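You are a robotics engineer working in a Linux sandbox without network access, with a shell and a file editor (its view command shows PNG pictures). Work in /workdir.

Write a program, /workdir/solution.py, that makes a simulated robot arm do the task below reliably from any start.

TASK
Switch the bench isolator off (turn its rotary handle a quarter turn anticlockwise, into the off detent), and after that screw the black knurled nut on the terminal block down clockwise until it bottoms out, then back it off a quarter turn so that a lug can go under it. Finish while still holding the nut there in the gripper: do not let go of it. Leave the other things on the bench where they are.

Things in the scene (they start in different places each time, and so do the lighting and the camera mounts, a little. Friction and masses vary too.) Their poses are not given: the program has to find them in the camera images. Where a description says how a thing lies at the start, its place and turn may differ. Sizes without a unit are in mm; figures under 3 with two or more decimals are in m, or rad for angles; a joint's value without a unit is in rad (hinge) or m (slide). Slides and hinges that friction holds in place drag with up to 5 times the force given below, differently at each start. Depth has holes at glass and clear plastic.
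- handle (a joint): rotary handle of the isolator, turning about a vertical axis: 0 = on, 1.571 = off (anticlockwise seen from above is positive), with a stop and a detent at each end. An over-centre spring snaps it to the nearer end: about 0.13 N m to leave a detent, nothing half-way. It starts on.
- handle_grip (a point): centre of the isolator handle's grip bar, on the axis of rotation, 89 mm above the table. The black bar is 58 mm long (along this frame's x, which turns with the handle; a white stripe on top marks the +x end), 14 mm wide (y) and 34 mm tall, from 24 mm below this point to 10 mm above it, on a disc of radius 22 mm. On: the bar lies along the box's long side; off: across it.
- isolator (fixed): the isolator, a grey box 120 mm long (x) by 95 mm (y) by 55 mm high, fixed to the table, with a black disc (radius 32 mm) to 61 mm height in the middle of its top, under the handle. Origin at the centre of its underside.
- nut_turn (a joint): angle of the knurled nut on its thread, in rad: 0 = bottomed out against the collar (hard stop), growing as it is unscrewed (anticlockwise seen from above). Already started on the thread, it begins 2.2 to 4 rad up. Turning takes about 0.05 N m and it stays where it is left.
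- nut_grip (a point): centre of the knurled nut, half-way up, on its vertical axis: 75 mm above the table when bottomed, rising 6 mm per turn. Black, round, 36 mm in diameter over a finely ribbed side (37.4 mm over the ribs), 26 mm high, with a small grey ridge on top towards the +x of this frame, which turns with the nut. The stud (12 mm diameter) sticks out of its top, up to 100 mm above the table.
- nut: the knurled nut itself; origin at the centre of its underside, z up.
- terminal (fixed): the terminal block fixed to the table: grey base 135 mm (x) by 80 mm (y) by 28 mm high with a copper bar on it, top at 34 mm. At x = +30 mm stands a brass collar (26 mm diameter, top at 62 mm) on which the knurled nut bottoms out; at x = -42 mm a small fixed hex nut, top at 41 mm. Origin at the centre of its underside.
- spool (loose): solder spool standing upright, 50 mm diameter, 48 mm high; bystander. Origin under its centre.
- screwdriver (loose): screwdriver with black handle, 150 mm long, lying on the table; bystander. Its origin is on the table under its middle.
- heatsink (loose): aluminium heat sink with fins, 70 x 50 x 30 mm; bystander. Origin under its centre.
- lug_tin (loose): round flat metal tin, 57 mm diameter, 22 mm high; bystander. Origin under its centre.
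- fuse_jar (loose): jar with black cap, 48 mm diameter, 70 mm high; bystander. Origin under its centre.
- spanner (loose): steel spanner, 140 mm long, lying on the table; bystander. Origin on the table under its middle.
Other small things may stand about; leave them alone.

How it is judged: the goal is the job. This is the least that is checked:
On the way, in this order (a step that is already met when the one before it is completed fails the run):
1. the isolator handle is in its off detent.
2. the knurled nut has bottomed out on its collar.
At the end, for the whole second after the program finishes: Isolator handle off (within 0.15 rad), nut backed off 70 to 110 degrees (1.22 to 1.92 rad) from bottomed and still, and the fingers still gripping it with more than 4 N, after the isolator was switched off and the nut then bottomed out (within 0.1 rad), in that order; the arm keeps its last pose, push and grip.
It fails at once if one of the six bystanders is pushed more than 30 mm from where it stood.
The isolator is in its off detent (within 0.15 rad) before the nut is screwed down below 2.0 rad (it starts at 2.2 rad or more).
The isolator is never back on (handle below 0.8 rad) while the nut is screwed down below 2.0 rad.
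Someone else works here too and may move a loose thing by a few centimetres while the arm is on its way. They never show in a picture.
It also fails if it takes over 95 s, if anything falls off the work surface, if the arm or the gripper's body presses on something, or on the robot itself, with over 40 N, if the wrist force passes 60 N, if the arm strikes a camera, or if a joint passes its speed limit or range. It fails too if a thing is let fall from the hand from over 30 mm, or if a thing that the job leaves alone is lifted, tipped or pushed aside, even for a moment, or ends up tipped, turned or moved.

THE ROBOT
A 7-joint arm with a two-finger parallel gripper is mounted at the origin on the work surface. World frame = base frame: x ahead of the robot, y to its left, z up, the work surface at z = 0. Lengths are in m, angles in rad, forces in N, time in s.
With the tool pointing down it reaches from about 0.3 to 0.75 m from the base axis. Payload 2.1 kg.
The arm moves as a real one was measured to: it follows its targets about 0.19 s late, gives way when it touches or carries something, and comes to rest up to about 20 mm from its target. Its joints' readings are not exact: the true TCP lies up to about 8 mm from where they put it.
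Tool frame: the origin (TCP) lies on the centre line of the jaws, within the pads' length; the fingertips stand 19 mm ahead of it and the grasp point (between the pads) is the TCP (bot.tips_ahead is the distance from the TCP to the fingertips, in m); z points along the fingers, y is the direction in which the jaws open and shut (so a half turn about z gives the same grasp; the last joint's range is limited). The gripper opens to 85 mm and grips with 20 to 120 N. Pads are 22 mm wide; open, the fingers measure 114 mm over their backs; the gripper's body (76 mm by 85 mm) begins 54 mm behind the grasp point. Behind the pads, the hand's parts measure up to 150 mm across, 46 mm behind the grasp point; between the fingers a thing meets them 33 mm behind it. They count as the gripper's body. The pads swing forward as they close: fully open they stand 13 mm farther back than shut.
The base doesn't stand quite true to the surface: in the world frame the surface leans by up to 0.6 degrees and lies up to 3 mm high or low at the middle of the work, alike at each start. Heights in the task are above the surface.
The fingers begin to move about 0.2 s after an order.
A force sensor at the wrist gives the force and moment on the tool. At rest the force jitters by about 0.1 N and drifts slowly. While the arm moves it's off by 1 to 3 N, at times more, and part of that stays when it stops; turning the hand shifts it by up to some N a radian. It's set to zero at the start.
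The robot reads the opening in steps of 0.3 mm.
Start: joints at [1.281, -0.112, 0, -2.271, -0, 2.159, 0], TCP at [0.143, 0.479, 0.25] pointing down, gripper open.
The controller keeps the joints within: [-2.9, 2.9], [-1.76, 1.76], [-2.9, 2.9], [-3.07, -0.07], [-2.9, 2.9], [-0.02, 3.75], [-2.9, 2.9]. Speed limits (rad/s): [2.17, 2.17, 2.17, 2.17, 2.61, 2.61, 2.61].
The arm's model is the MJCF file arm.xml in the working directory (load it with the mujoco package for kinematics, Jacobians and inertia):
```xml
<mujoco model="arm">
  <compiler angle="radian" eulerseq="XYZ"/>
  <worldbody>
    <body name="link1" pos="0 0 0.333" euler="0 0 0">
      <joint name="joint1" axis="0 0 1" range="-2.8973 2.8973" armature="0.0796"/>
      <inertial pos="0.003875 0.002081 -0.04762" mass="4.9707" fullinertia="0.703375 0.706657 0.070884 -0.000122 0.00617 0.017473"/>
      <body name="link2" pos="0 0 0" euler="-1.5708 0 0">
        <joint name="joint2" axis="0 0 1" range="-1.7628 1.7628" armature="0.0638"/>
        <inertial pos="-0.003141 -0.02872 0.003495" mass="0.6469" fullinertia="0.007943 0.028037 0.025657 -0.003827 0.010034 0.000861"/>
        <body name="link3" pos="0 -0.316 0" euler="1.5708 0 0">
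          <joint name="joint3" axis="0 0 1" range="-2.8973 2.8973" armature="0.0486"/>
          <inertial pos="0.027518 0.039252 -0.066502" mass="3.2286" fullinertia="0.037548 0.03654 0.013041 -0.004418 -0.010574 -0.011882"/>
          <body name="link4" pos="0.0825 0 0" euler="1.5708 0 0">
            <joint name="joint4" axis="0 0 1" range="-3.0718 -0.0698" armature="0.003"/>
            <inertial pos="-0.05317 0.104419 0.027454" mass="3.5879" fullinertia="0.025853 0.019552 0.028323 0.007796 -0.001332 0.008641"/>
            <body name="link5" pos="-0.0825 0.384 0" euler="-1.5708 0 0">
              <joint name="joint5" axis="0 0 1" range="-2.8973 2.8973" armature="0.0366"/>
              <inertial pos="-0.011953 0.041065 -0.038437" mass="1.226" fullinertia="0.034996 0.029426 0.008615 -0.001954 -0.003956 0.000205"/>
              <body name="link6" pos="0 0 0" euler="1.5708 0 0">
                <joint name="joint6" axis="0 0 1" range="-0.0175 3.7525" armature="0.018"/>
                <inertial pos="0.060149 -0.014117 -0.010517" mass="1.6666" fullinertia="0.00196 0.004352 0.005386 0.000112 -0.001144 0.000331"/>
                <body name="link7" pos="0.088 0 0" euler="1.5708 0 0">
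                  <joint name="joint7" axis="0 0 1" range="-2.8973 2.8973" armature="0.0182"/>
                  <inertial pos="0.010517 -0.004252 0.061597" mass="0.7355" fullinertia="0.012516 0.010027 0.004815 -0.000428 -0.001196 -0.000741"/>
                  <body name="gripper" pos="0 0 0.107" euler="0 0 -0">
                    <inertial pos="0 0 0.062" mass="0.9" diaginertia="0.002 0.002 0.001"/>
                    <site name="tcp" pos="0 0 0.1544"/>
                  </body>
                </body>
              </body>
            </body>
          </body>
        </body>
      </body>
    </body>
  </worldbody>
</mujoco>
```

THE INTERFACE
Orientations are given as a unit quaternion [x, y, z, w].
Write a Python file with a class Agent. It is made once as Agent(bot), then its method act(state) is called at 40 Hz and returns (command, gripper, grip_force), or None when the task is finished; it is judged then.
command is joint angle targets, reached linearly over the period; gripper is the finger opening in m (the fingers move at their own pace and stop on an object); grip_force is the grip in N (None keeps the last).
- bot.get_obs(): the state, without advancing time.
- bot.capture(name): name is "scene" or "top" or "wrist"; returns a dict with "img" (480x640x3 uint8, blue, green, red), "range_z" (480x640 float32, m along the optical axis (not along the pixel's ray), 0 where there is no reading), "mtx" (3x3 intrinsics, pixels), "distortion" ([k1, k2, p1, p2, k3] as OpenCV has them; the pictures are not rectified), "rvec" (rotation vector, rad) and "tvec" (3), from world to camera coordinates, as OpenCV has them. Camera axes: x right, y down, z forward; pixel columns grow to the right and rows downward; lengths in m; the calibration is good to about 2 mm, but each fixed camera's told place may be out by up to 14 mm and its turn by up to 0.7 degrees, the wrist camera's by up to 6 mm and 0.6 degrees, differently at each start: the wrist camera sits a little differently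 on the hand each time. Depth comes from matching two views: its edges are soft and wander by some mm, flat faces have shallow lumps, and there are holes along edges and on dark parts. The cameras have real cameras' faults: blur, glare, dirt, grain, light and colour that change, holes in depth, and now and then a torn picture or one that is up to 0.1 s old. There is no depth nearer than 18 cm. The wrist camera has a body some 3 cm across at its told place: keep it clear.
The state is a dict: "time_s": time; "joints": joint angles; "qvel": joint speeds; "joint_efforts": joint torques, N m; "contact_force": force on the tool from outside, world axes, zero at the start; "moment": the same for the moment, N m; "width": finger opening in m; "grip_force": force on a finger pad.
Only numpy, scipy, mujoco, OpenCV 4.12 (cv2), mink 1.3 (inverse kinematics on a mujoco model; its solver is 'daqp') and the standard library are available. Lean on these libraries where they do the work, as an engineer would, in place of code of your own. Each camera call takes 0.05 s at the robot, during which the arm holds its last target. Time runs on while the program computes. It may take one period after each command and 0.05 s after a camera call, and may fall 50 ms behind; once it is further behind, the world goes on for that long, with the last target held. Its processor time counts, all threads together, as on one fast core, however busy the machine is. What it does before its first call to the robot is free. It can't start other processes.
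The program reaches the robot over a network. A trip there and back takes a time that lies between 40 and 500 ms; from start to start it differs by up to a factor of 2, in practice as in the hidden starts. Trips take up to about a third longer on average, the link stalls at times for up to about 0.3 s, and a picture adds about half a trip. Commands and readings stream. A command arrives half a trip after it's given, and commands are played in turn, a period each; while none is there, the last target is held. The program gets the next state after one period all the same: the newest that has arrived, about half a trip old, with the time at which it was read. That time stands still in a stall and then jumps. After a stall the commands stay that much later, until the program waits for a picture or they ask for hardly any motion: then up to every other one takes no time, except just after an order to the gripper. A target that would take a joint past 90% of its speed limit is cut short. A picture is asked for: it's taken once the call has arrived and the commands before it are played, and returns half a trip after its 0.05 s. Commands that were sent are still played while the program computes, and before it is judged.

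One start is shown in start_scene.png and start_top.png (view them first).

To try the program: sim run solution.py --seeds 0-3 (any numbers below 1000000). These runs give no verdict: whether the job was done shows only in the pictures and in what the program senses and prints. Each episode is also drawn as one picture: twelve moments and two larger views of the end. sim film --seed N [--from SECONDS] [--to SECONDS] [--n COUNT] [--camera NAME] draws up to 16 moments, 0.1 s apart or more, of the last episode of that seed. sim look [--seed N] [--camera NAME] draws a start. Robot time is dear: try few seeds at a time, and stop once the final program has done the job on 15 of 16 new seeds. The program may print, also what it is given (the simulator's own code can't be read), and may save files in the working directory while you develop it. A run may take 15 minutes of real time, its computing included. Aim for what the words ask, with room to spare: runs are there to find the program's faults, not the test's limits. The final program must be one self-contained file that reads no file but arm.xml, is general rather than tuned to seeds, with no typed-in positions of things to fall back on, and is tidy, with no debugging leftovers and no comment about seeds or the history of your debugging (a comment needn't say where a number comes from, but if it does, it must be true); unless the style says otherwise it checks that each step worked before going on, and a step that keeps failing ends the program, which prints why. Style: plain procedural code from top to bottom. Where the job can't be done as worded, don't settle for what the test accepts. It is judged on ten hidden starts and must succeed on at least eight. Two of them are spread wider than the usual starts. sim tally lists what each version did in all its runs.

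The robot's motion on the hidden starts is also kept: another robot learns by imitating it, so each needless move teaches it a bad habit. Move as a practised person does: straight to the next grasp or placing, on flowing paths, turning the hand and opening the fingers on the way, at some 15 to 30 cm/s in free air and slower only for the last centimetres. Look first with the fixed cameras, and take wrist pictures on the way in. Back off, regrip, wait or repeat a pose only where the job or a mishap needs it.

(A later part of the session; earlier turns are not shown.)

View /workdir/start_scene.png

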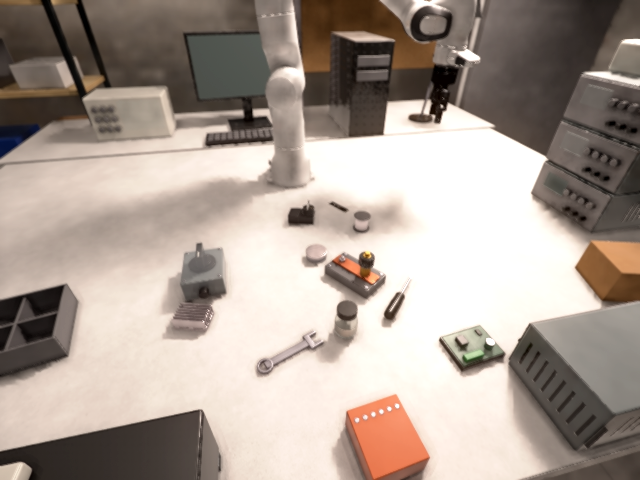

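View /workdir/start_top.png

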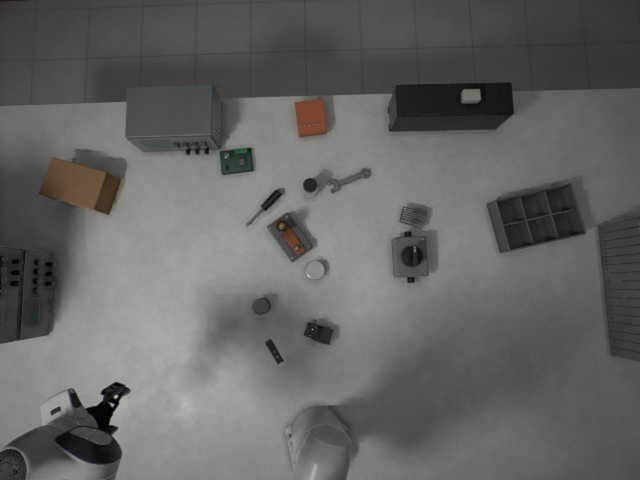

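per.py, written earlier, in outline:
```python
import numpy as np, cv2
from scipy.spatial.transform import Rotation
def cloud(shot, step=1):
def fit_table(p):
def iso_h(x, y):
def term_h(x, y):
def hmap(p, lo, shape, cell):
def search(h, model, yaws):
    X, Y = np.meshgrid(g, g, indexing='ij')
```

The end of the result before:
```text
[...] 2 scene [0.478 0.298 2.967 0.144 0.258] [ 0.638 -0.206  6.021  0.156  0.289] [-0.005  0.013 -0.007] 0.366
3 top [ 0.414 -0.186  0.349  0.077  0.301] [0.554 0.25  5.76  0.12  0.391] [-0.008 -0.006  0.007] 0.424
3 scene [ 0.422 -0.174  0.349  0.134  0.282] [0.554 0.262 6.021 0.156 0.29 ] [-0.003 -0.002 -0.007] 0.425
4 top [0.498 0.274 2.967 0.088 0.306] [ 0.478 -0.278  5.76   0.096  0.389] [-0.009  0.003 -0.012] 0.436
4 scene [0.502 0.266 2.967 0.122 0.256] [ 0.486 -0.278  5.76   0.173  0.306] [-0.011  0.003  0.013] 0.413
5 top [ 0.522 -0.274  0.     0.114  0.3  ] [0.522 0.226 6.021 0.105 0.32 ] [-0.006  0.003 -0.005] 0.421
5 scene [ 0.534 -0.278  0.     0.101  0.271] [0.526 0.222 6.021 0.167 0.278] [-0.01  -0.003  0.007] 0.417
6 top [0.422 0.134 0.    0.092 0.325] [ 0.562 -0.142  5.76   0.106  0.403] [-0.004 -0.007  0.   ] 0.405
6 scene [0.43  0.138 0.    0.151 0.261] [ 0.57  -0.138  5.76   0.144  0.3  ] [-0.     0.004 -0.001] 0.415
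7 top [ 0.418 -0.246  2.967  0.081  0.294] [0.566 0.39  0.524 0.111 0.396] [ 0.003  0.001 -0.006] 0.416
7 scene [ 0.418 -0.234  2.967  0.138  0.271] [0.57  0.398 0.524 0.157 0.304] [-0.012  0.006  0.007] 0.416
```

```bash
cd /workdir; (cat per.py | sed '/^if __name__/,$d'; cat <<'E'
import mujoco, mink, pickle
M=mujoco.MjModel.from_xml_path('arm.xml'); D=mujoco.MjData(M)
CFG=mink.Configuration(M); TASK=mink.FrameTask('tcp','site',1.0,1.0); POST=mink.PostureTask(M,cost=np.array([0,0,0.1,0,0,0,0.]))
POST.set_target(np.zeros(7))
def fk(q):
    D.qpos[:]=q; mujoco.mj_kinematics(M,D); return D.site_xpos[0].copy(), D.site_xmat[0].reshape(3,3).copy()
def ik(p,yaw,q):
    c,s=np.cos(yaw),np.sin(yaw)
    TASK.set_target(mink.SE3.from_rotation_and_translation(mink.SO3.from_matrix(np.array([[c,s,0],[s,-c,0],[0,0,-1.]])),p))
    CFG.update(q)
    for _ in range(3): CFG.integrate_inplace(mink.solve_ik(CFG,[TASK,POST],1.0,'daqp',1e-6),1.0)
    return CFG.q.copy()
class Agent:
    def __init__(s,bot):
        s.bot=bot; s.g=None; s.log=[]; s.shots=[]
    def act(s,st):
        s.st=st
        if s.g is None: s.g=s.run()
        c=next(s.g,None)
        if c is not None: s.log.append((st,c))
        return c
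    def move(s,p,yaw,T,w):
        p0,y0=s.p,s.yaw; n=int(T*40)
        for i in range(1,n+1):
            u=i/n; u=u*u*u*(10-15*u+6*u*u)
            s.p=p0+(p-p0)*u; s.yaw=y0+(yaw-y0)*u
            s.q=ik(s.p,s.yaw,s.q); yield s.q,w,40
    def snap(s,tag):
        a=s.bot.get_obs(); c=s.bot.capture('wrist'); s.shots.append((tag,a,c,s.bot.get_obs()))
    def run(s):
        top=s.bot.capture('top'); (iso,nut),pl=find(top)
        s.q=s.st['joints'].copy(); s.p,R=fk(s.q); s.yaw=np.arctan2(R[1,0],R[0,0])
        b=np.arctan2(iso[1],iso[0]); q7=(b-iso[2]+1.1)%np.pi-1.1
        yield from s.move(np.array([*iso[:2],0.19]),b-q7,2.5,0.085)
        s.snap('iso0')
        yield from s.move(s.p,s.yaw,0.8,0.085); s.snap('iso1')
        yield from s.move(s.p,s.yaw,0.8,0.05); s.snap('iso2')
        yield from s.move(s.p-[0,0,0.05],s.yaw,0.8,0.05)
        yield from s.move(s.p,s.yaw,0.8,0.05); s.snap('iso3')
        yield from s.move(s.p,s.yaw+1.57,1.5,0.05)
        yield from s.move(s.p,s.yaw,0.6,0.05); s.snap('iso4')
        b=np.arctan2(nut[1],nut[0])
        yield from s.move(np.array([*nut[:2],0.18]),b+2.0,2.2,0.07)
        s.snap('nut0')
        yield from s.move(s.p,s.yaw,0.8,0.07); s.snap('nut1')
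        yield from s.move(s.p,s.yaw-4,4,0.037)
        yield from s.move(s.p,s.yaw,0.6,0.037); s.snap('nut2')
        yield from s.move(s.p,s.yaw,0.8,0.0); s.snap('nut3')
        pickle.dump(dict(log=s.log,shots=s.shots,iso=iso,nut=nut,top=top),open('/workdir/data/p1_%d.pkl'%(iso[0]*1000),'wb'))
E
) > probe1.py; sim run probe1.py --seeds 0-1; ls data pics
```

```text
seed 0: ran (19.47 s, 0.15 s of it while the program computed)
  peaks (forces smoothed over 0.04 s; joint_speed as a share of its limit): {'wrist_N': 1.06, 'joint_speed': 0.72}
seed 1: ran (19.01 s, 0.14 s of it while the program computed)
  peaks (forces smoothed over 0.04 s; joint_speed as a share of its limit): {'wrist_N': 1.4, 'joint_speed': 0.81}
seed 0 drawn, picture: /workdir/pics/film_10_0.png
seed 1 drawn, picture: /workdir/pics/film_10_1.png
2 run
data:
p1_398.pkl
p1_578.pkl
st0.pkl
st1.pkl
st2.pkl
st3.pkl
st4.pkl
st5.pkl
st6.pkl
st7.pkl

pics:
a.png
b.png
film_10_0.png
film_10_1.png
look_1.png
look_2.png
look_3.png
```

```bash
cd /workdir; cat > v1.py <<'E'
import pickle,numpy as np,cv2
from per import *
from probe1 import fk
np.set_printoptions(precision=4,suppress=True,linewidth=170)
for f in ('578','398'):
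    d=pickle.load(open(f'data/p1_{f}.pkl','rb'))
    ims=[];dep=[]
    for tag,a,c,b in d['shots']:
        ims.append(c['img']); z=c['range_z']; im=cv2.applyColorMap(np.clip((z-.15)/.22*255,0,255).astype(np.uint8),cv2.COLORMAP_TURBO); im[z==0]=0; dep.append(im)
        print(tag,a['time_s'],b['time_s'],fk(a['joints'])[0],fk(b['joints'])[0],b['width'])
    cv2.imwrite(f'pics/w{f}.png',np.vstack([np.hstack([ims[i] for i in (1,2,3)]),np.hstack([dep[i] for i in (1,2,6)]),np.hstack([ims[i] for i in (6,7,8)])]))
    if f=='578':
      for st,c in d['log'][::8]:
        print('%.2f'%st['time_s'],(fk(st['joints'])[0]-fk(c[0])[0])*1e3, (st['joints']-c[0]).round(3), st['contact_force'].round(1), st['moment'].round(3),'%.4f'%st['width'])
E
python v1.py
```

View /workdir/pics/w578.png

View /workdir/pics/w398.png

```text
iso0 2.7333 2.9167 [0.5685 0.1659 0.1848] [0.5752 0.1639 0.1835] 0.084903
iso1 3.725 3.9 [0.5764 0.1642 0.1842] [0.5764 0.1642 0.1842] 0.084903
iso2 4.6917 4.875 [0.5764 0.1642 0.1842] [0.5764 0.1643 0.1842] 0.050071000000000004
iso3 6.475 6.65 [0.5765 0.164  0.1347] [0.5765 0.164  0.1347] 0.050071000000000004
iso4 8.75 8.9333 [0.5763 0.1652 0.1348] [0.5763 0.1652 0.1348] 0.050071000000000004
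nut0 11.1417 11.3333 [ 0.5594 -0.1437  0.1668] [ 0.559  -0.1491  0.1684] 0.06997500000000001
nut1 12.1333 12.3083 [ 0.559  -0.1492  0.1686] [ 0.559  -0.1492  0.1686] 0.06997500000000001
nut2 16.9083 17.1 [ 0.5595 -0.1501  0.1692] [ 0.5595 -0.1501  0.1692] 0.037009
nut3 17.9083 18.0833 [ 0.5595 -0.1501  0.1692] [ 0.5595 -0.1501  0.1692] 0.0
0.00 [-0.0043  0.0031  0.0006] [-0.     0.004  0.     0.005  0.    -0.007 -0.   ] [0. 0. 0.] [-0.002 -0.001 -0.003] 0.0855
0.43 [-2.7552  1.9746  0.3113] [ 0.006  0.006  0.     0.009  0.    -0.008 -0.006] [-0.  -0.1  0.3] [-0.015 -0.006  0.003] 0.0855
0.63 [-16.3573  10.9985   0.7423] [ 0.038  0.021 -0.     0.027  0.    -0.015 -0.036] [-0.3  0.3 -0.2] [ 0.027  0.023 -0.006] 0.0849
0.83 [-39.4518  27.7353   2.2653] [ 0.101  0.043 -0.006  0.057  0.    -0.028 -0.09 ] [-1.6  0.   0.4] [0.071 0.083 0.016] 0.0849
1.03 [-62.053   47.5594   2.6828] [ 0.167  0.062 -0.009  0.081 -0.    -0.041 -0.139] [-0.6  1.4  0.9] [0.107 0.098 0.015] 0.0849
1.23 [-79.2917  63.859    3.3747] [ 0.223  0.05  -0.013  0.071  0.    -0.047 -0.18 ] [-0.6  1.3 -0.2] [0.11  0.084 0.007] 0.0849
1.43 [-90.1937  72.2393   5.8131] [ 0.257 -0.001 -0.016  0.022  0.    -0.047 -0.213] [ 0.3 -0.8 -0.5] [0.081 0.061 0.01 ] 0.0849
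1.63 [-94.8037  71.1133   9.493 ] [ 0.255 -0.075 -0.019 -0.055  0.    -0.038 -0.238] [0.4 0.2 1.5] [ 0.044  0.031 -0.005] 0.0849
1.83 [-94.8944  60.4733  11.2261] [ 0.221 -0.146 -0.021 -0.142  0.    -0.012 -0.25 ] [ 0.3 -0.2  0.1] [-0.027  0.058 -0.001] 0.0849
2.03 [-85.8369  47.4279   9.869 ] [ 0.171 -0.169 -0.021 -0.186 -0.     0.013 -0.236] [ 2.1 -0.1  0.4] [-0.033  0.044 -0.   ] 0.0849
2.23 [-66.0656  32.8852   6.9109] [ 0.118 -0.145 -0.021 -0.176 -0.     0.028 -0.193] [ 0.7 -0.3  0.6] [-0.02   0.009 -0.018] 0.0849
2.43 [-40.8565  17.0764   1.7281] [ 0.071 -0.096 -0.021 -0.131 -0.     0.037 -0.132] [ 1.4 -0.9 -1.2] [-0.021  0.005 -0.022] 0.0849
2.63 [-17.7294   3.9069  -3.3948] [ 0.037 -0.045 -0.021 -0.076  0.     0.04  -0.072] [ 0.8 -1.4 -0.1] [-0.011  0.006 -0.028] 0.0849
3.02 [-1.9428 -1.8487 -6.3978] [ 0.02  -0.006 -0.021 -0.031  0.     0.038 -0.026] [ 0.3 -1.3  0.3] [ 0.022  0.074 -0.015] 0.0849
3.22 [-1.626  -1.7387 -5.8693] [ 0.02  -0.006 -0.021 -0.029  0.     0.037 -0.023] [ 0.5 -0.8  0.1] [ 0.05   0.09  -0.003] 0.0849
3.42 [-1.6123 -1.7425 -5.8249] [ 0.02  -0.006 -0.021 -0.029  0.     0.037 -0.023] [ 0.4 -0.7  0. ] [ 0.044  0.083 -0.015] 0.0849
3.62 [-1.6366 -1.7411 -5.8551] [ 0.02  -0.006 -0.021 -0.029  0.     0.037 -0.023] [ 0.4 -0.8 -0. ] [ 0.031  0.089 -0.007] 0.0849
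3.99 [-1.6176 -1.745  -5.8236] [ 0.02  -0.006 -0.021 -0.029 -0.     0.037 -0.023] [ 0.4 -0.6 -0. ] [ 0.049  0.092 -0.002] 0.0849
4.19 [-1.6213 -1.7418 -5.8377] [ 0.02  -0.006 -0.021 -0.029  0.     0.037 -0.023] [ 0.3 -0.9 -0.1] [ 0.04   0.088 -0.003] 0.0837
4.39 [-1.6051 -1.746  -5.809 ] [ 0.02  -0.006 -0.021 -0.029  0.     0.037 -0.023] [ 0.4 -0.8 -0. ] [ 0.045  0.084 -0.007] 0.0560
4.59 [-1.6237 -1.7646 -5.8247] [ 0.02  -0.006 -0.021 -0.029  0.     0.037 -0.023] [ 0.5 -0.7 -0.1] [ 0.049  0.091 -0.012] 0.0501
4.97 [-1.617  -1.7456 -4.3199] [ 0.02  -0.008 -0.021 -0.027  0.     0.033 -0.023] [ 0.4 -0.8 -0.2] [0.039 0.087 0.004] 0.0501
5.17 [-1.6408 -1.7492 10.5503] [ 0.02  -0.028 -0.021 -0.015 -0.     0.    -0.023] [ 0.2 -1.   0.1] [ 0.041  0.094 -0.   ] 0.0501
5.38 [-2.69   -2.0812 28.4662] [ 0.02  -0.054 -0.021  0.001 -0.    -0.049 -0.023] [ 0.2 -0.5  0.8] [0.055 0.061 0.004] 0.0501
5.58 [-3.716  -2.4843 22.4843] [ 0.02  -0.04  -0.021  0.007 -0.    -0.057 -0.023] [-0.2 -0.8  0.9] [ 0.054  0.05  -0.007] 0.0501
5.78 [-2.1226 -2.1475  1.9732] [ 0.02  -0.002 -0.021  0.007  0.    -0.024 -0.023] [ 0.5 -1.4 -0.3] [ 0.062  0.032 -0.012] 0.0501
5.97 [-1.8392 -2.111  -5.3924] [ 0.02   0.012 -0.021  0.007  0.    -0.013 -0.023] [ 0.4 -0.9 -0.3] [ 0.057  0.034 -0.009] 0.0501
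6.18 [-1.4974 -2.0195 -5.2819] [ 0.02   0.012 -0.021  0.007  0.    -0.012 -0.022] [ 0.3 -0.8  0. ] [ 0.066  0.035 -0.008] 0.0501
6.38 [-1.4876 -2.0068 -5.283 ] [ 0.02   0.012 -0.021  0.007  0.    -0.012 -0.022] [ 0.4 -0.7 -0.1] [ 0.061  0.041 -0.013] 0.0501
6.76 [-1.4633 -2.0252 -5.274 ] [ 0.02   0.012 -0.021  0.007  0.    -0.012 -0.015] [ 0.4 -0.8  0.1] [ 0.064  0.028 -0.008] 0.0501
6.95 [-1.4721 -2.0051 -5.2641] [ 0.02   0.012 -0.021  0.007  0.    -0.012  0.09 ] [ 0.3 -0.7  0.1] [0.057 0.035 0.008] 0.0501
7.15 [-1.6598 -1.3724 -5.2809] [ 0.02   0.012 -0.02   0.007 -0.    -0.012  0.326] [ 0.5 -0.3  0.7] [ 0.061  0.05  -0.034] 0.0501
7.35 [-1.8064 -0.8566 -5.2951] [ 0.02   0.012 -0.019  0.007  0.    -0.011  0.526] [ 1.1 -0.8  0.7] [ 0.039  0.045 -0.034] 0.0501
7.55 [-1.7139 -0.8436 -5.2625] [ 0.02   0.012 -0.019  0.007 -0.    -0.011  0.6  ] [ 1.2 -0.3 -0.2] [ 0.024  0.037 -0.012] 0.0501
7.75 [-1.6795 -0.8039 -5.2462] [ 0.02   0.012 -0.019  0.007  0.    -0.011  0.52 ] [-0.5 -0.   0.5] [0.012 0.008 0.006] 0.0501
7.95 [-1.6799 -0.8147 -5.2597] [ 0.02   0.012 -0.019  0.007  0.    -0.011  0.324] [-0.1  0.1  0.5] [-0.011  0.022  0.011] 0.0501
8.16 [-1.6721 -0.7989 -5.245 ] [ 0.02   0.012 -0.019  0.007  0.    -0.011  0.118] [-0.4 -0.2  0.1] [-0.012 -0.006  0.018] 0.0501
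8.36 [-1.6657 -0.8146 -5.244 ] [ 0.02   0.012 -0.019  0.007  0.    -0.011  0.038] [-0.  -0.7  0.2] [-0.023 -0.004  0.011] 0.0501
8.55 [-1.6634 -0.7915 -5.2281] [ 0.02   0.012 -0.019  0.007  0.    -0.011  0.024] [ 0.1 -0.1  0. ] [-0.014 -0.003  0.004] 0.0501
8.75 [-1.6718 -0.7888 -5.2428] [ 0.02   0.012 -0.019  0.007  0.    -0.011  0.022] [ 0.1 -0.1 -0. ] [-0.015 -0.009 -0.004] 0.0501
9.13 [-1.4889  2.0942 -5.604 ] [ 0.024  0.015 -0.019  0.011  0.    -0.011  0.034] [ 0.1 -0.   0.1] [-0.015 -0.001 -0.004] 0.0501
9.33 [-0.6225 15.9068 -7.3552] [ 0.046  0.03  -0.019  0.028  0.    -0.014  0.09 ] [ 0.2  0.  -0. ] [-0.007 -0.001 -0.003] 0.0653
9.53 [  2.406   39.8603 -10.9709] [ 0.084  0.057 -0.019  0.058  0.    -0.017  0.183] [ 0.4  0.7 -0.3] [ 0.054  0.    -0.012] 0.0700
9.73 [  7.8044  64.3151 -16.9045] [ 0.125  0.089 -0.019  0.088  0.    -0.017  0.293] [ 0.4  0.4 -0.3] [ 0.039 -0.037 -0.02 ] 0.0700
9.93 [ 11.2078  84.9631 -21.0938] [ 0.163  0.101 -0.019  0.093 -0.    -0.012  0.387] [-0.7  1.6 -1. ] [ 0.056 -0.027 -0.023] 0.0700
10.13 [ 13.2958  91.8489 -21.6055] [ 0.179  0.089 -0.019  0.07   0.    -0.001  0.431] [ 0.7  1.1 -2.1] [-0.    -0.044 -0.01 ] 0.0700
10.33 [ 13.6359  86.4092 -20.5082] [ 0.172  0.064 -0.019  0.034  0.     0.015  0.42 ] [ 0.8 -0.5 -0.9] [-0.043 -0.041 -0.017] 0.0700
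10.53 [ 12.8185  70.9888 -18.683 ] [ 0.146  0.04  -0.019  0.004  0.     0.031  0.357] [ 0.7 -0.7  0.9] [-0.078 -0.016 -0.005] 0.0700
10.73 [ 10.2957  48.3328 -16.8587] [ 0.106  0.025 -0.019 -0.014  0.     0.042  0.259] [ 0.7 -1.4  0.5] [-0.104 -0.012  0.001] 0.0700
10.93 [  4.623   24.5402 -15.5766] [ 0.063  0.017 -0.019 -0.022 -0.     0.044  0.148] [-0.1 -1.5 -0.4] [-0.111  0.006  0.004] 0.0700
11.14 [  1.3826   6.2859 -13.1616] [ 0.031  0.016 -0.019 -0.017  0.     0.038  0.06 ] [-1.2 -0.5  0.3] [-0.1   -0.003  0.003] 0.0700
11.54 [  1.0672   0.7858 -11.4018] [ 0.022  0.016 -0.019 -0.012 -0.     0.033  0.023] [-0.4 -0.  -0.2] [-0.042 -0.018  0.011] 0.0700
11.74 [  1.0557   0.7952 -11.4008] [ 0.022  0.016 -0.019 -0.012  0.     0.033  0.022] [-0.3  0.2 -0.1] [-0.026 -0.017  0.005] 0.0700
11.93 [  1.0399   0.7989 -11.4156] [ 0.022  0.016 -0.019 -0.012  0.     0.033  0.022] [-0.2  0.   0. ] [-0.031 -0.016  0.005] 0.0700
12.13 [  1.0378   0.7911 -11.4245] [ 0.022  0.016 -0.019 -0.012  0.     0.033  0.022] [-0.4  0.1 -0.1] [-0.032 -0.019  0.005] 0.0700
12.52 [  1.0398   0.7881 -11.4235] [ 0.022  0.016 -0.019 -0.012  0.     0.033  0.016] [-0.2  0.2 -0.2] [-0.028 -0.025 -0.001] 0.0700
12.71 [  1.0475   0.7844 -11.405 ] [ 0.022  0.016 -0.019 -0.012  0.     0.033 -0.018] [-0.2  0.1 -0. ] [-0.032 -0.027 -0.003] 0.0544
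12.91 [  1.0202   0.7797 -11.4264] [ 0.022  0.016 -0.019 -0.012  0.     0.033 -0.097] [-0.2  0.1 -0.1] [-0.023 -0.024  0.006] 0.0370
13.11 [  0.8601   0.1625 -11.4151] [ 0.021  0.016 -0.019 -0.012  0.     0.033 -0.193] [-0.2  0.4 -0.1] [-0.036 -0.014  0.011] 0.0370
13.32 [  0.8285   0.0742 -11.4306] [ 0.02   0.016 -0.019 -0.012  0.     0.033 -0.278] [-0.  -0.3 -0. ] [-0.043 -0.007  0.006] 0.0370
13.51 [  0.841    0.0839 -11.4105] [ 0.02   0.016 -0.019 -0.012  0.     0.033 -0.37 ] [-0.3  0.8 -0.1] [-0.035 -0.005  0.009] 0.0370
13.71 [  0.8488   0.0923 -11.4054] [ 0.02   0.016 -0.019 -0.012  0.     0.033 -0.45 ] [-0.6  0.  -0.2] [-0.042  0.009  0.003] 0.0370
13.91 [  0.929    0.039  -11.3144] [ 0.02   0.016 -0.019 -0.012  0.     0.033 -0.517] [-0.4 -0.6  0.2] [-0.044  0.029  0.003] 0.0370
14.12 [  1.088    0.0084 -11.1723] [ 0.02   0.016 -0.019 -0.011  0.     0.033 -0.552] [ 0.5 -0.1  0.5] [-0.043  0.033  0.004] 0.0370
14.31 [  1.2417  -0.0296 -11.0147] [ 0.02   0.016 -0.019 -0.011  0.     0.033 -0.594] [0.2 0.4 0.5] [-0.024  0.056 -0.012] 0.0370
14.51 [  1.3788  -0.0563 -10.8889] [ 0.02   0.016 -0.019 -0.011  0.     0.033 -0.6  ] [ 0.6 -0.2  1.3] [ 0.     0.08  -0.012] 0.0370
14.71 [  1.4719  -0.0766 -10.8025] [ 0.02   0.016 -0.019 -0.01   0.     0.033 -0.583] [ 0.3 -0.7  0.2] [ 0.014  0.085 -0.013] 0.0370
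14.91 [  1.4998  -0.0922 -10.7643] [ 0.02   0.016 -0.019 -0.01   0.     0.033 -0.543] [-0.7 -1.7 -0.8] [ 0.036  0.077 -0.016] 0.0370
15.11 [  1.5255  -0.0916 -10.7497] [ 0.02   0.016 -0.019 -0.01  -0.     0.033 -0.485] [-0.3 -0.1  0.8] [ 0.045  0.075 -0.021] 0.0370
15.31 [  1.5096  -0.0942 -10.7564] [ 0.02   0.016 -0.019 -0.01  -0.     0.033 -0.411] [-0.9 -0.9 -0.5] [ 0.063  0.058 -0.019] 0.0370
15.51 [  1.5062  -0.0968 -10.7542] [ 0.02   0.016 -0.019 -0.01   0.     0.033 -0.327] [-0.2 -1.3  0.2] [ 0.088  0.037 -0.016] 0.0370
15.72 [  1.5099  -0.0786 -10.7572] [ 0.02   0.016 -0.019 -0.01   0.     0.033 -0.231] [ 0.1 -0.9  0.7] [ 0.091  0.028 -0.019] 0.0370
15.91 [  1.5189  -0.095  -10.7416] [ 0.02   0.016 -0.019 -0.01   0.     0.033 -0.155] [ 0.1 -0.4 -0.5] [ 0.088  0.02  -0.022] 0.0370
16.11 [  1.5029  -0.1032 -10.7596] [ 0.02   0.016 -0.019 -0.01   0.     0.033 -0.085] [-0.3 -0.9  0.3] [ 0.081  0.008 -0.017] 0.0370
16.31 [  1.4991  -0.11   -10.779 ] [ 0.02   0.016 -0.019 -0.01  -0.     0.033 -0.04 ] [-0.5 -1.3  0.1] [ 0.083  0.01  -0.016] 0.0370
16.51 [  1.5145  -0.0896 -10.7558] [ 0.02   0.016 -0.019 -0.01  -0.     0.033 -0.025] [-0.4 -0.8  0.1] [ 0.082  0.001 -0.015] 0.0370
16.72 [  1.5074  -0.0755 -10.7725] [ 0.02   0.016 -0.019 -0.01   0.     0.033 -0.022] [-0.5 -0.7  0.1] [ 0.09   0.015 -0.004] 0.0370
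16.91 [  1.5116  -0.091  -10.752 ] [ 0.02   0.016 -0.019 -0.01   0.     0.033 -0.021] [-0.3 -0.9  0.1] [ 0.078  0.006 -0.013] 0.0370
17.30 [  1.5012  -0.1059 -10.7618] [ 0.02   0.016 -0.019 -0.01  -0.     0.033 -0.021] [-0.5 -1.  -0. ] [ 0.08   0.008 -0.014] 0.0370
17.51 [  1.5049  -0.0906 -10.7592] [ 0.02   0.016 -0.019 -0.01   0.     0.033 -0.021] [-0.4 -1.  -0.1] [ 0.077  0.    -0.007] 0.0199
17.70 [  1.5155  -0.0868 -10.7521] [ 0.02   0.016 -0.019 -0.01   0.     0.033 -0.021] [-0.5 -0.9 -0. ] [ 0.085  0.007 -0.01 ] 0.0000
iso0 2.7 2.8333 [ 0.3864 -0.1927  0.1867] [ 0.39   -0.1984  0.1849] 0.084903
iso1 3.6333 3.7667 [ 0.3922 -0.1984  0.185 ] [ 0.3921 -0.1984  0.185 ] 0.084903
iso2 4.5667 4.7 [ 0.3921 -0.1984  0.185 ] [ 0.3922 -0.1984  0.185 ] 0.050071000000000004
iso3 6.3083 6.45 [ 0.3954 -0.2007  0.1361] [ 0.3954 -0.2007  0.1361] 0.050071000000000004
iso4 8.55 8.6833 [ 0.3971 -0.1991  0.1363] [ 0.3971 -0.1991  0.1363] 0.050071000000000004
nut0 10.8833 11.025 [0.557  0.2558 0.1739] [0.5607 0.2609 0.1735] 0.06997500000000001
nut1 11.825 11.9583 [0.5624 0.2617 0.1738] [0.5624 0.2617 0.1738] 0.06997500000000001
nut2 16.5583 16.7 [0.5635 0.261  0.1745] [0.5635 0.261  0.1745] 0.037009
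nut3 17.5 17.6333 [0.5635 0.261  0.1745] [0.5635 0.261  0.1745] 0.0
```

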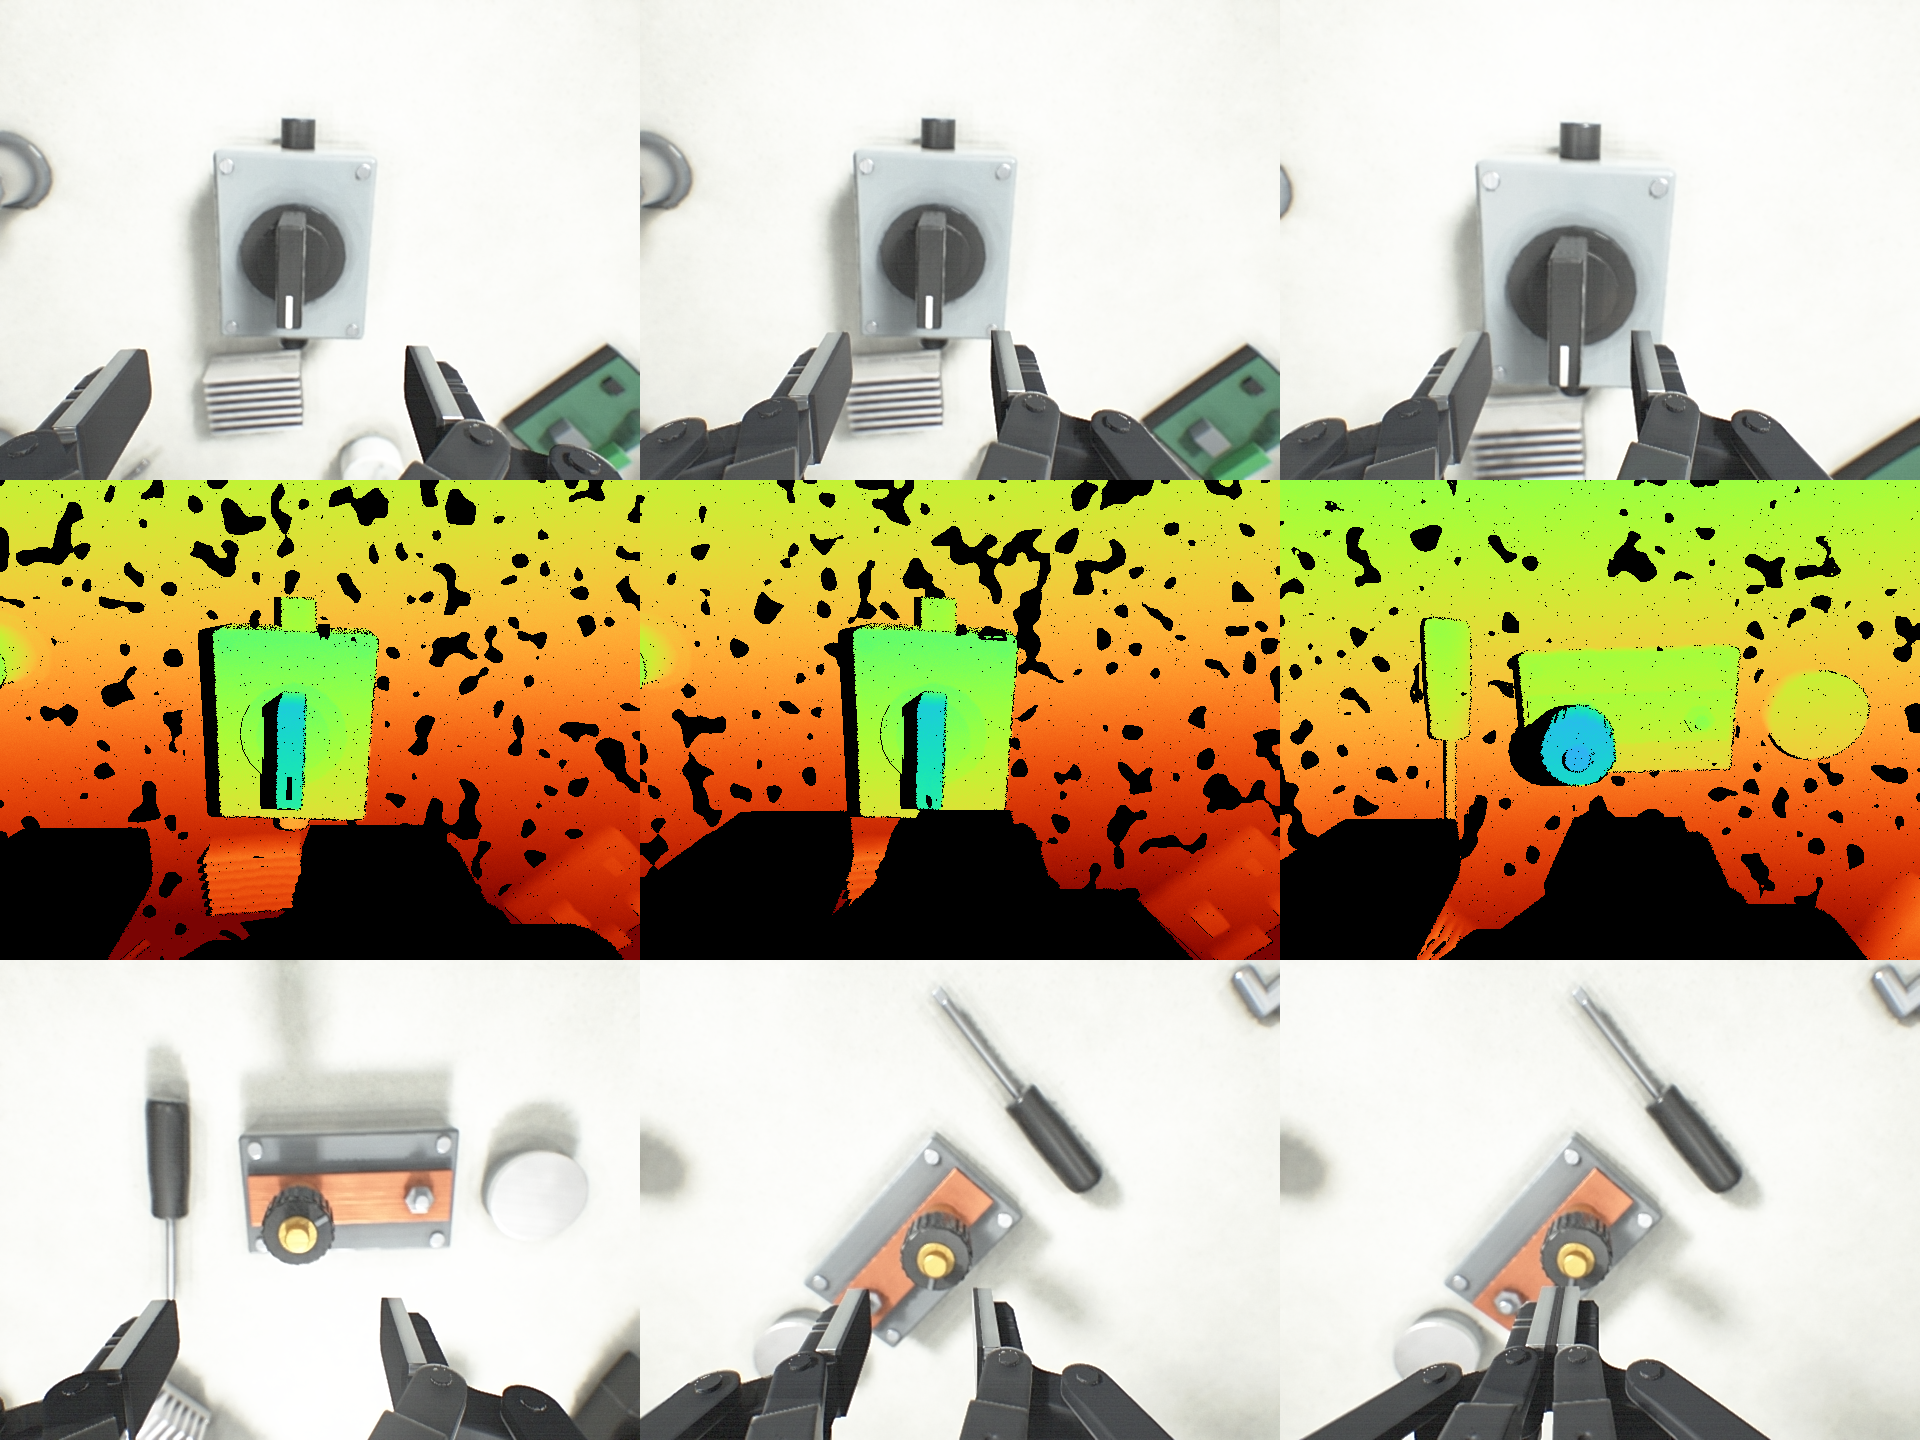

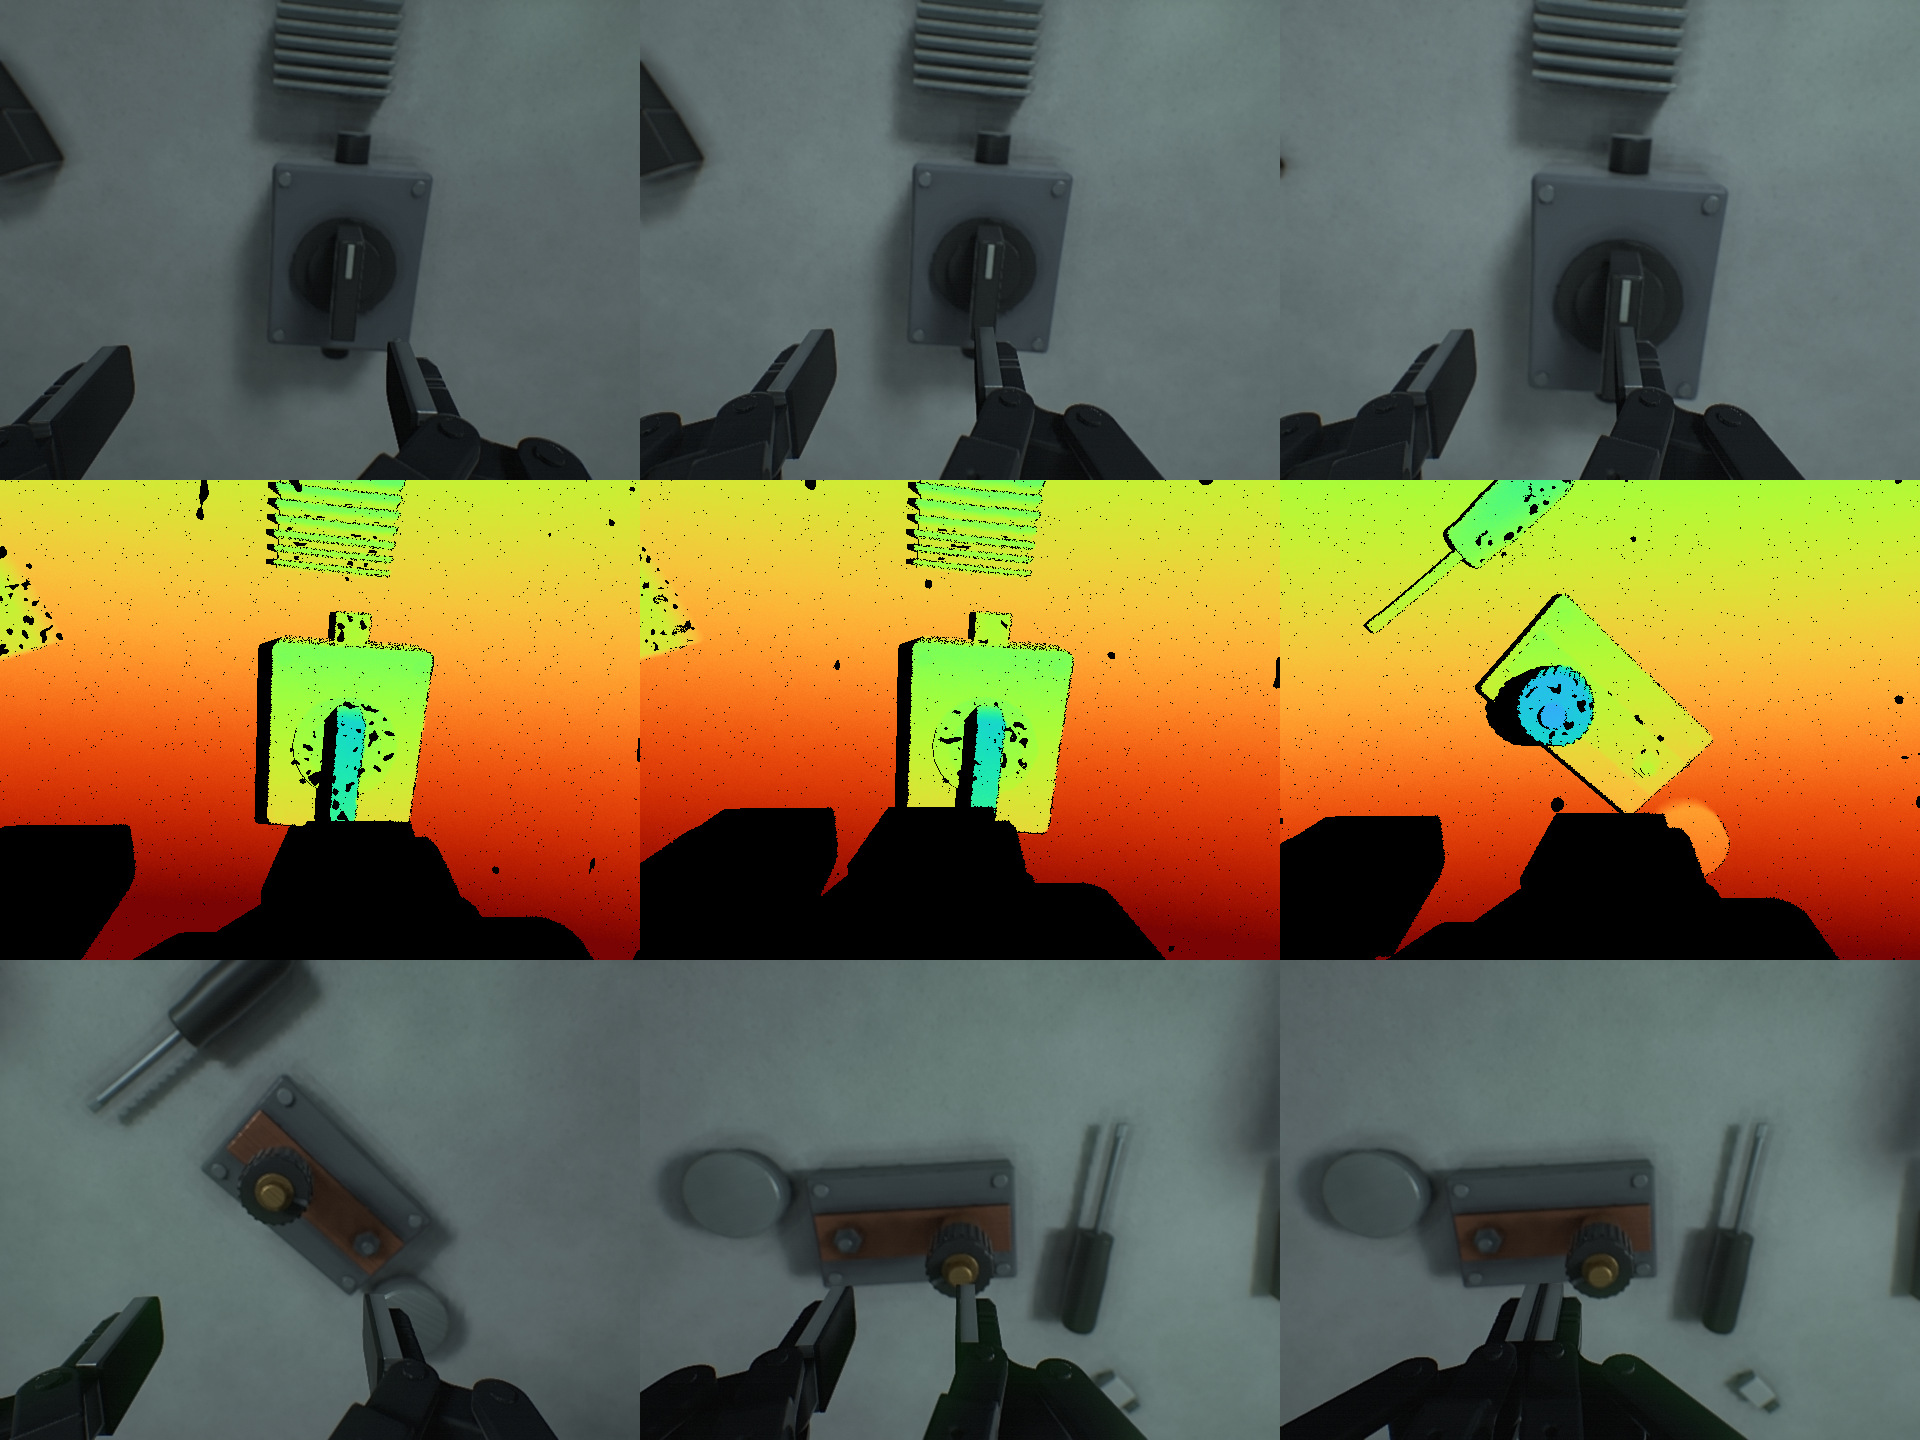

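```bash
cd /workdir; cat > id.py <<'E'
import pickle,numpy as np,mujoco
np.set_printoptions(precision=3,suppress=True,linewidth=170)
M=mujoco.MjModel.from_xml_path('arm.xml'); D=mujoco.MjData(M)
for f in ('578','398'):
    d=pickle.load(open(f'data/p1_{f}.pkl','rb'))
    t=np.array([s['time_s'] for s,c in d['log']]); q=np.array([s['joints'] for s,c in d['log']]); v=np.array([s['qvel'] for s,c in d['log']])
    tau=np.array([s['joint_efforts'] for s,c in d['log']]); c=np.array([c[0] for s,c in d['log']])
    print(np.diff(t)[:60])
    G=[];Js=[]
    for a,b in zip(q,v):
        D.qpos[:]=a; D.qvel[:]=b; mujoco.mj_forward(M,D); G.append(D.qfrc_bias.copy()); J=np.zeros((6,7)); mujoco.mj_jacSite(M,D,J[:3],J[3:],0); Js.append(J)
    G=np.array(G);Js=np.array(Js)
    for lag in (0,1,2,3,4,5,6):
        A=[];B=[]
        for k in range(lag+1,len(t)):
            e=c[k-lag]-q[k]; J=Js[k]
            A.append(np.column_stack([np.diag(e),-np.diag(v[k]),J[:3].T@J[:3]@e,J[3:].T@J[3:]@e,-J[:3].T@J[:3]@v[k],-J[3:].T@J[3:]@v[k],np.eye(7)])); B.append(tau[k]-G[k])
        A=np.vstack(A);B=np.concatenate(B); x=np.linalg.lstsq(A,B,rcond=None)[0]
        print(lag,np.std(A@x-B).round(3),x[:7],x[7:14],x[14:18],x[18:])
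    for k in range(100,len(t),60): print(t[k],tau[k]-G[k],c[k]-q[k],v[k])
E
python id.py
```

```text
[0.267 0.017 0.025 0.025 0.025 0.025 0.025 0.025 0.025 0.025 0.025 0.025 0.025 0.025 0.025 0.025 0.025 0.025 0.025 0.025 0.025 0.025 0.033 0.017 0.025 0.025 0.025 0.033
 0.017 0.025 0.025 0.025 0.025 0.033 0.017 0.033 0.025 0.017 0.025 0.025 0.025 0.025 0.033 0.017 0.025 0.025 0.025 0.025 0.025 0.025 0.033 0.017 0.025 0.025 0.025 0.025
 0.025 0.025 0.025 0.025]
0 0.349 [  8.831  24.671  44.321  15.8   483.129  22.606   2.583] [  3.643   4.465 -12.663   4.227  -0.881   4.717   0.552] [78.302  0.986 18.286  0.242] [-0.896 -1.413 -0.116  1.035  0.123  0.167  0.099]
1 0.331 [  9.765  27.352  43.419  18.338 428.053  23.433   3.251] [  3.658   5.113 -13.929   5.026  -0.444   4.948   0.7  ] [91.523  1.302 20.329  0.308] [-0.88  -1.31  -0.101  0.983  0.119  0.174  0.097]
2 0.31 [ 10.553  30.221  42.042  21.089 352.489  24.152   4.095] [  3.58    5.738 -15.445   5.812   0.168   5.096   0.867] [108.352   1.806  22.669   0.408] [-0.865 -1.187 -0.076  0.919  0.113  0.176  0.094]
3 0.288 [ 10.997  33.149  40.369  23.957 220.212  24.68    5.111] [  3.374   6.288 -17.206   6.534   0.724   5.128   1.039] [129.842   2.615  25.281   0.56 ] [-0.857 -1.039 -0.044  0.838  0.105  0.171  0.09 ]
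4 0.264 [10.814 35.909 38.354 26.797 16.623 24.931  6.215] [  3.001   6.696 -19.456   7.135   1.624   5.015   1.184] [157.142   3.881  28.061   0.773] [-0.858 -0.866 -0.005  0.738  0.094  0.156  0.085]
5 0.24 [   9.64    38.221   36.49    29.414 -236.504   24.818    7.195] [  2.433   6.896 -22.539   7.546   2.515   4.72    1.252] [190.973   5.699  30.724   1.034] [-0.878 -0.668  0.033  0.617  0.079  0.129  0.079]
6 0.221 [   6.859   39.919   34.93    31.467 -530.48    24.412    7.751] [  1.641   6.865 -27.304   7.673   3.462   4.24    1.194] [230.539   7.891  32.713   1.272] [-0.929 -0.451  0.064  0.478  0.061  0.092  0.073]
2.7333 [-0.418 -1.514  1.245  1.848  0.232 -0.766  0.5  ] [-0.026  0.025  0.021  0.054 -0.    -0.04   0.05 ] [-0.077  0.156  0.001  0.174 -0.001 -0.002  0.178]
4.5917 [-1.12  -0.825  0.783  1.967  0.275 -0.748  0.555] [-0.02   0.006  0.021  0.029 -0.    -0.037  0.023] [-0.003  0.002  0.002  0.001  0.003  0.001 -0.001]
6.275 [-1.168 -1.724  0.778  0.838  0.29   0.662  0.552] [-0.02  -0.012  0.021 -0.007  0.     0.012  0.022] [ 0.     0.     0.    -0.001 -0.002 -0.001  0.002]
7.95 [-1.088 -1.698  0.756  0.805  0.055  0.632 -0.351] [-0.02  -0.012  0.019 -0.007 -0.     0.011 -0.324] [-0.001 -0.001  0.    -0.003  0.005  0.003 -1.444]
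9.6333 [-1.901 -3.341 -0.052  0.047 -0.091  0.619 -0.461] [-0.104 -0.074  0.019 -0.074 -0.     0.018 -0.233] [-0.154 -0.005 -0.005 -0.024  0.     0.002 -0.354]
11.1417 [-0.325 -2.912  1.245  2.097 -0.125 -0.541 -0.468] [-0.031 -0.016  0.019  0.017 -0.    -0.038 -0.06 ] [-0.097 -0.001 -0.     0.039  0.001 -0.031 -0.288]
13.0083 [-1.416 -2.82   0.37   2.149  0.287 -0.531  0.601] [-0.021 -0.016  0.019  0.012 -0.    -0.033  0.147] [-0.007 -0.002 -0.002  0.001 -0.     0.001  0.184]
14.5083 [-1.114 -2.666  0.682  1.942  0.1   -0.582  0.452] [-0.02  -0.016  0.019  0.011 -0.    -0.033  0.6  ] [ 0.002 -0.001  0.002  0.002 -0.002 -0.002  1.858]
16.0167 [-1.283 -2.647  0.525  1.897  0.219 -0.603  0.474] [-0.02  -0.016  0.019  0.01  -0.    -0.033  0.114] [ 0.001 -0.001 -0.002 -0.001 -0.001 -0.003  0.463]
17.7 [-1.386 -2.646  0.431  1.906  0.271 -0.593  0.537] [-0.02  -0.016  0.019  0.01  -0.    -0.033  0.021] [-0.002 -0.001 -0.001  0.002 -0.002 -0.    -0.003]
[0.225 0.025 0.025 0.025 0.025 0.025 0.025 0.025 0.025 0.025 0.025 0.025 0.025 0.025 0.025 0.025 0.025 0.025 0.025 0.025 0.025 0.025 0.025 0.025 0.025 0.025 0.025 0.025
 0.025 0.025 0.025 0.025 0.025 0.025 0.025 0.025 0.025 0.025 0.025 0.025 0.025 0.025 0.025 0.025 0.025 0.025 0.025 0.025 0.025 0.017 0.033 0.025 0.025 0.025 0.025 0.025
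 0.025 0.025 0.025 0.025]
0 0.325 [  19.503   18.205   51.979   12.09  1002.755   20.438    1.942] [  5.258   3.991 -26.271   3.352  -4.304   3.837   0.202] [51.802  1.882  9.364  0.574] [-0.491 -0.839 -0.301  1.112  0.052  0.186  0.105]
1 0.304 [  22.74    20.695   51.677   14.252 1010.627   22.195    2.926] [  5.64    4.506 -24.801   3.887  -4.114   4.11    0.436] [68.815  2.313 12.235  0.63 ] [-0.445 -0.774 -0.286  1.03   0.052  0.184  0.097]
2 0.278 [ 26.42   23.62   51.247  16.916 985.743  23.893   4.414] [  5.965   5.051 -23.008   4.51   -3.887   4.286   0.75 ] [93.916  2.983 16.051  0.719] [-0.389 -0.682 -0.264  0.916  0.053  0.171  0.084]
3 0.247 [ 30.416  26.972  50.706  20.201 923.532  25.349   6.552] [  6.169   5.6   -21.073   5.23   -3.803   4.307   1.138] [130.427   4.103  20.873   0.868] [-0.321 -0.553 -0.234  0.756  0.053  0.141  0.065]
4 0.214 [ 34.464  30.68   50.199  24.191 818.897  26.269   9.244] [  6.172   6.116 -19.664   6.023  -4.001   4.1     1.533] [180.997   5.973  26.332   1.102] [-0.243 -0.378 -0.196  0.541  0.051  0.085  0.038]
5 0.194 [ 38.066  34.828  50.11   28.538 667.443  26.46   11.76 ] [  5.875   6.589 -20.383   6.736  -4.452   3.631   1.762] [243.11    8.555  31.074   1.361] [-0.162 -0.167 -0.159  0.286  0.047  0.006  0.009]
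6 0.221 [ 39.987  40.397  50.928  31.617 596.454  26.548  13.172] [  5.138   7.139 -25.364   6.948  -4.067   3.033   1.688] [298.047  10.279  32.016   1.382] [-0.112  0.02  -0.145  0.08   0.044 -0.063 -0.009]
2.7 [-0.474 -1.793  1.863  1.639  0.071  0.685  0.466] [-0.035  0.031  0.031  0.04  -0.     0.001  0.063] [-0.104  0.256 -0.001  0.218 -0.001  0.001  0.272]
4.4667 [-1.328 -0.744  1.1    2.002  0.175  0.58   0.548] [-0.026  0.003  0.027  0.015 -0.     0.001  0.022] [-0.004 -0.001 -0.    -0.001 -0.002 -0.001  0.001]
6.1083 [-1.33  -1.12   1.116  0.673  0.218  0.778  0.533] [-0.026 -0.011  0.027 -0.006 -0.     0.015  0.022] [-0.    -0.003  0.001  0.001  0.003  0.001 -0.004]
7.75 [-1.394 -1.016  0.785  0.578 -0.031  0.633 -0.365] [-0.026 -0.011  0.022 -0.006 -0.     0.012 -0.279] [ 0.001 -0.001 -0.001 -0.001  0.001  0.003 -1.34 ]
9.3833 [ 2.017 -2.315  2.431  0.68  -0.219  0.387 -0.546] [ 0.152 -0.032  0.01  -0.004 -0.    -0.011 -0.292] [ 0.388 -0.002  0.02  -0.    -0.    -0.001 -0.721]
10.8833 [-0.852 -1.593 -0.729  1.765 -0.138 -0.595 -0.433] [ 0.006  0.029 -0.003  0.064 -0.    -0.047 -0.075] [ 0.069  0.176 -0.002  0.258 -0.001 -0.095 -0.4  ]
12.6583 [-0.487 -1.065 -0.506  2.195  0.209 -0.535  0.598] [ 0.001  0.007 -0.002  0.03  -0.    -0.032  0.141] [ 0.004 -0.003 -0.006 -0.     0.001  0.002  0.242]
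14.1583 [-0.235 -0.875 -0.278  1.976  0.023 -0.602  0.445] [ 0.001  0.007 -0.001  0.028 -0.    -0.032  0.539] [ 0.001  0.001  0.001  0.001 -0.002  0.001  1.859]
15.6583 [-0.425 -0.846 -0.451  1.947  0.156 -0.616  0.465] [ 0.001  0.007 -0.001  0.028 -0.    -0.032  0.103] [-0.001 -0.     0.002  0.002  0.002 -0.001  0.43 ]
17.3 [-0.488 -0.853 -0.514  1.952  0.189 -0.594  0.532] [ 0.001  0.007 -0.001  0.028 -0.    -0.032  0.022] [-0.003  0.     0.003 -0.006  0.    -0.001 -0.   ]
```

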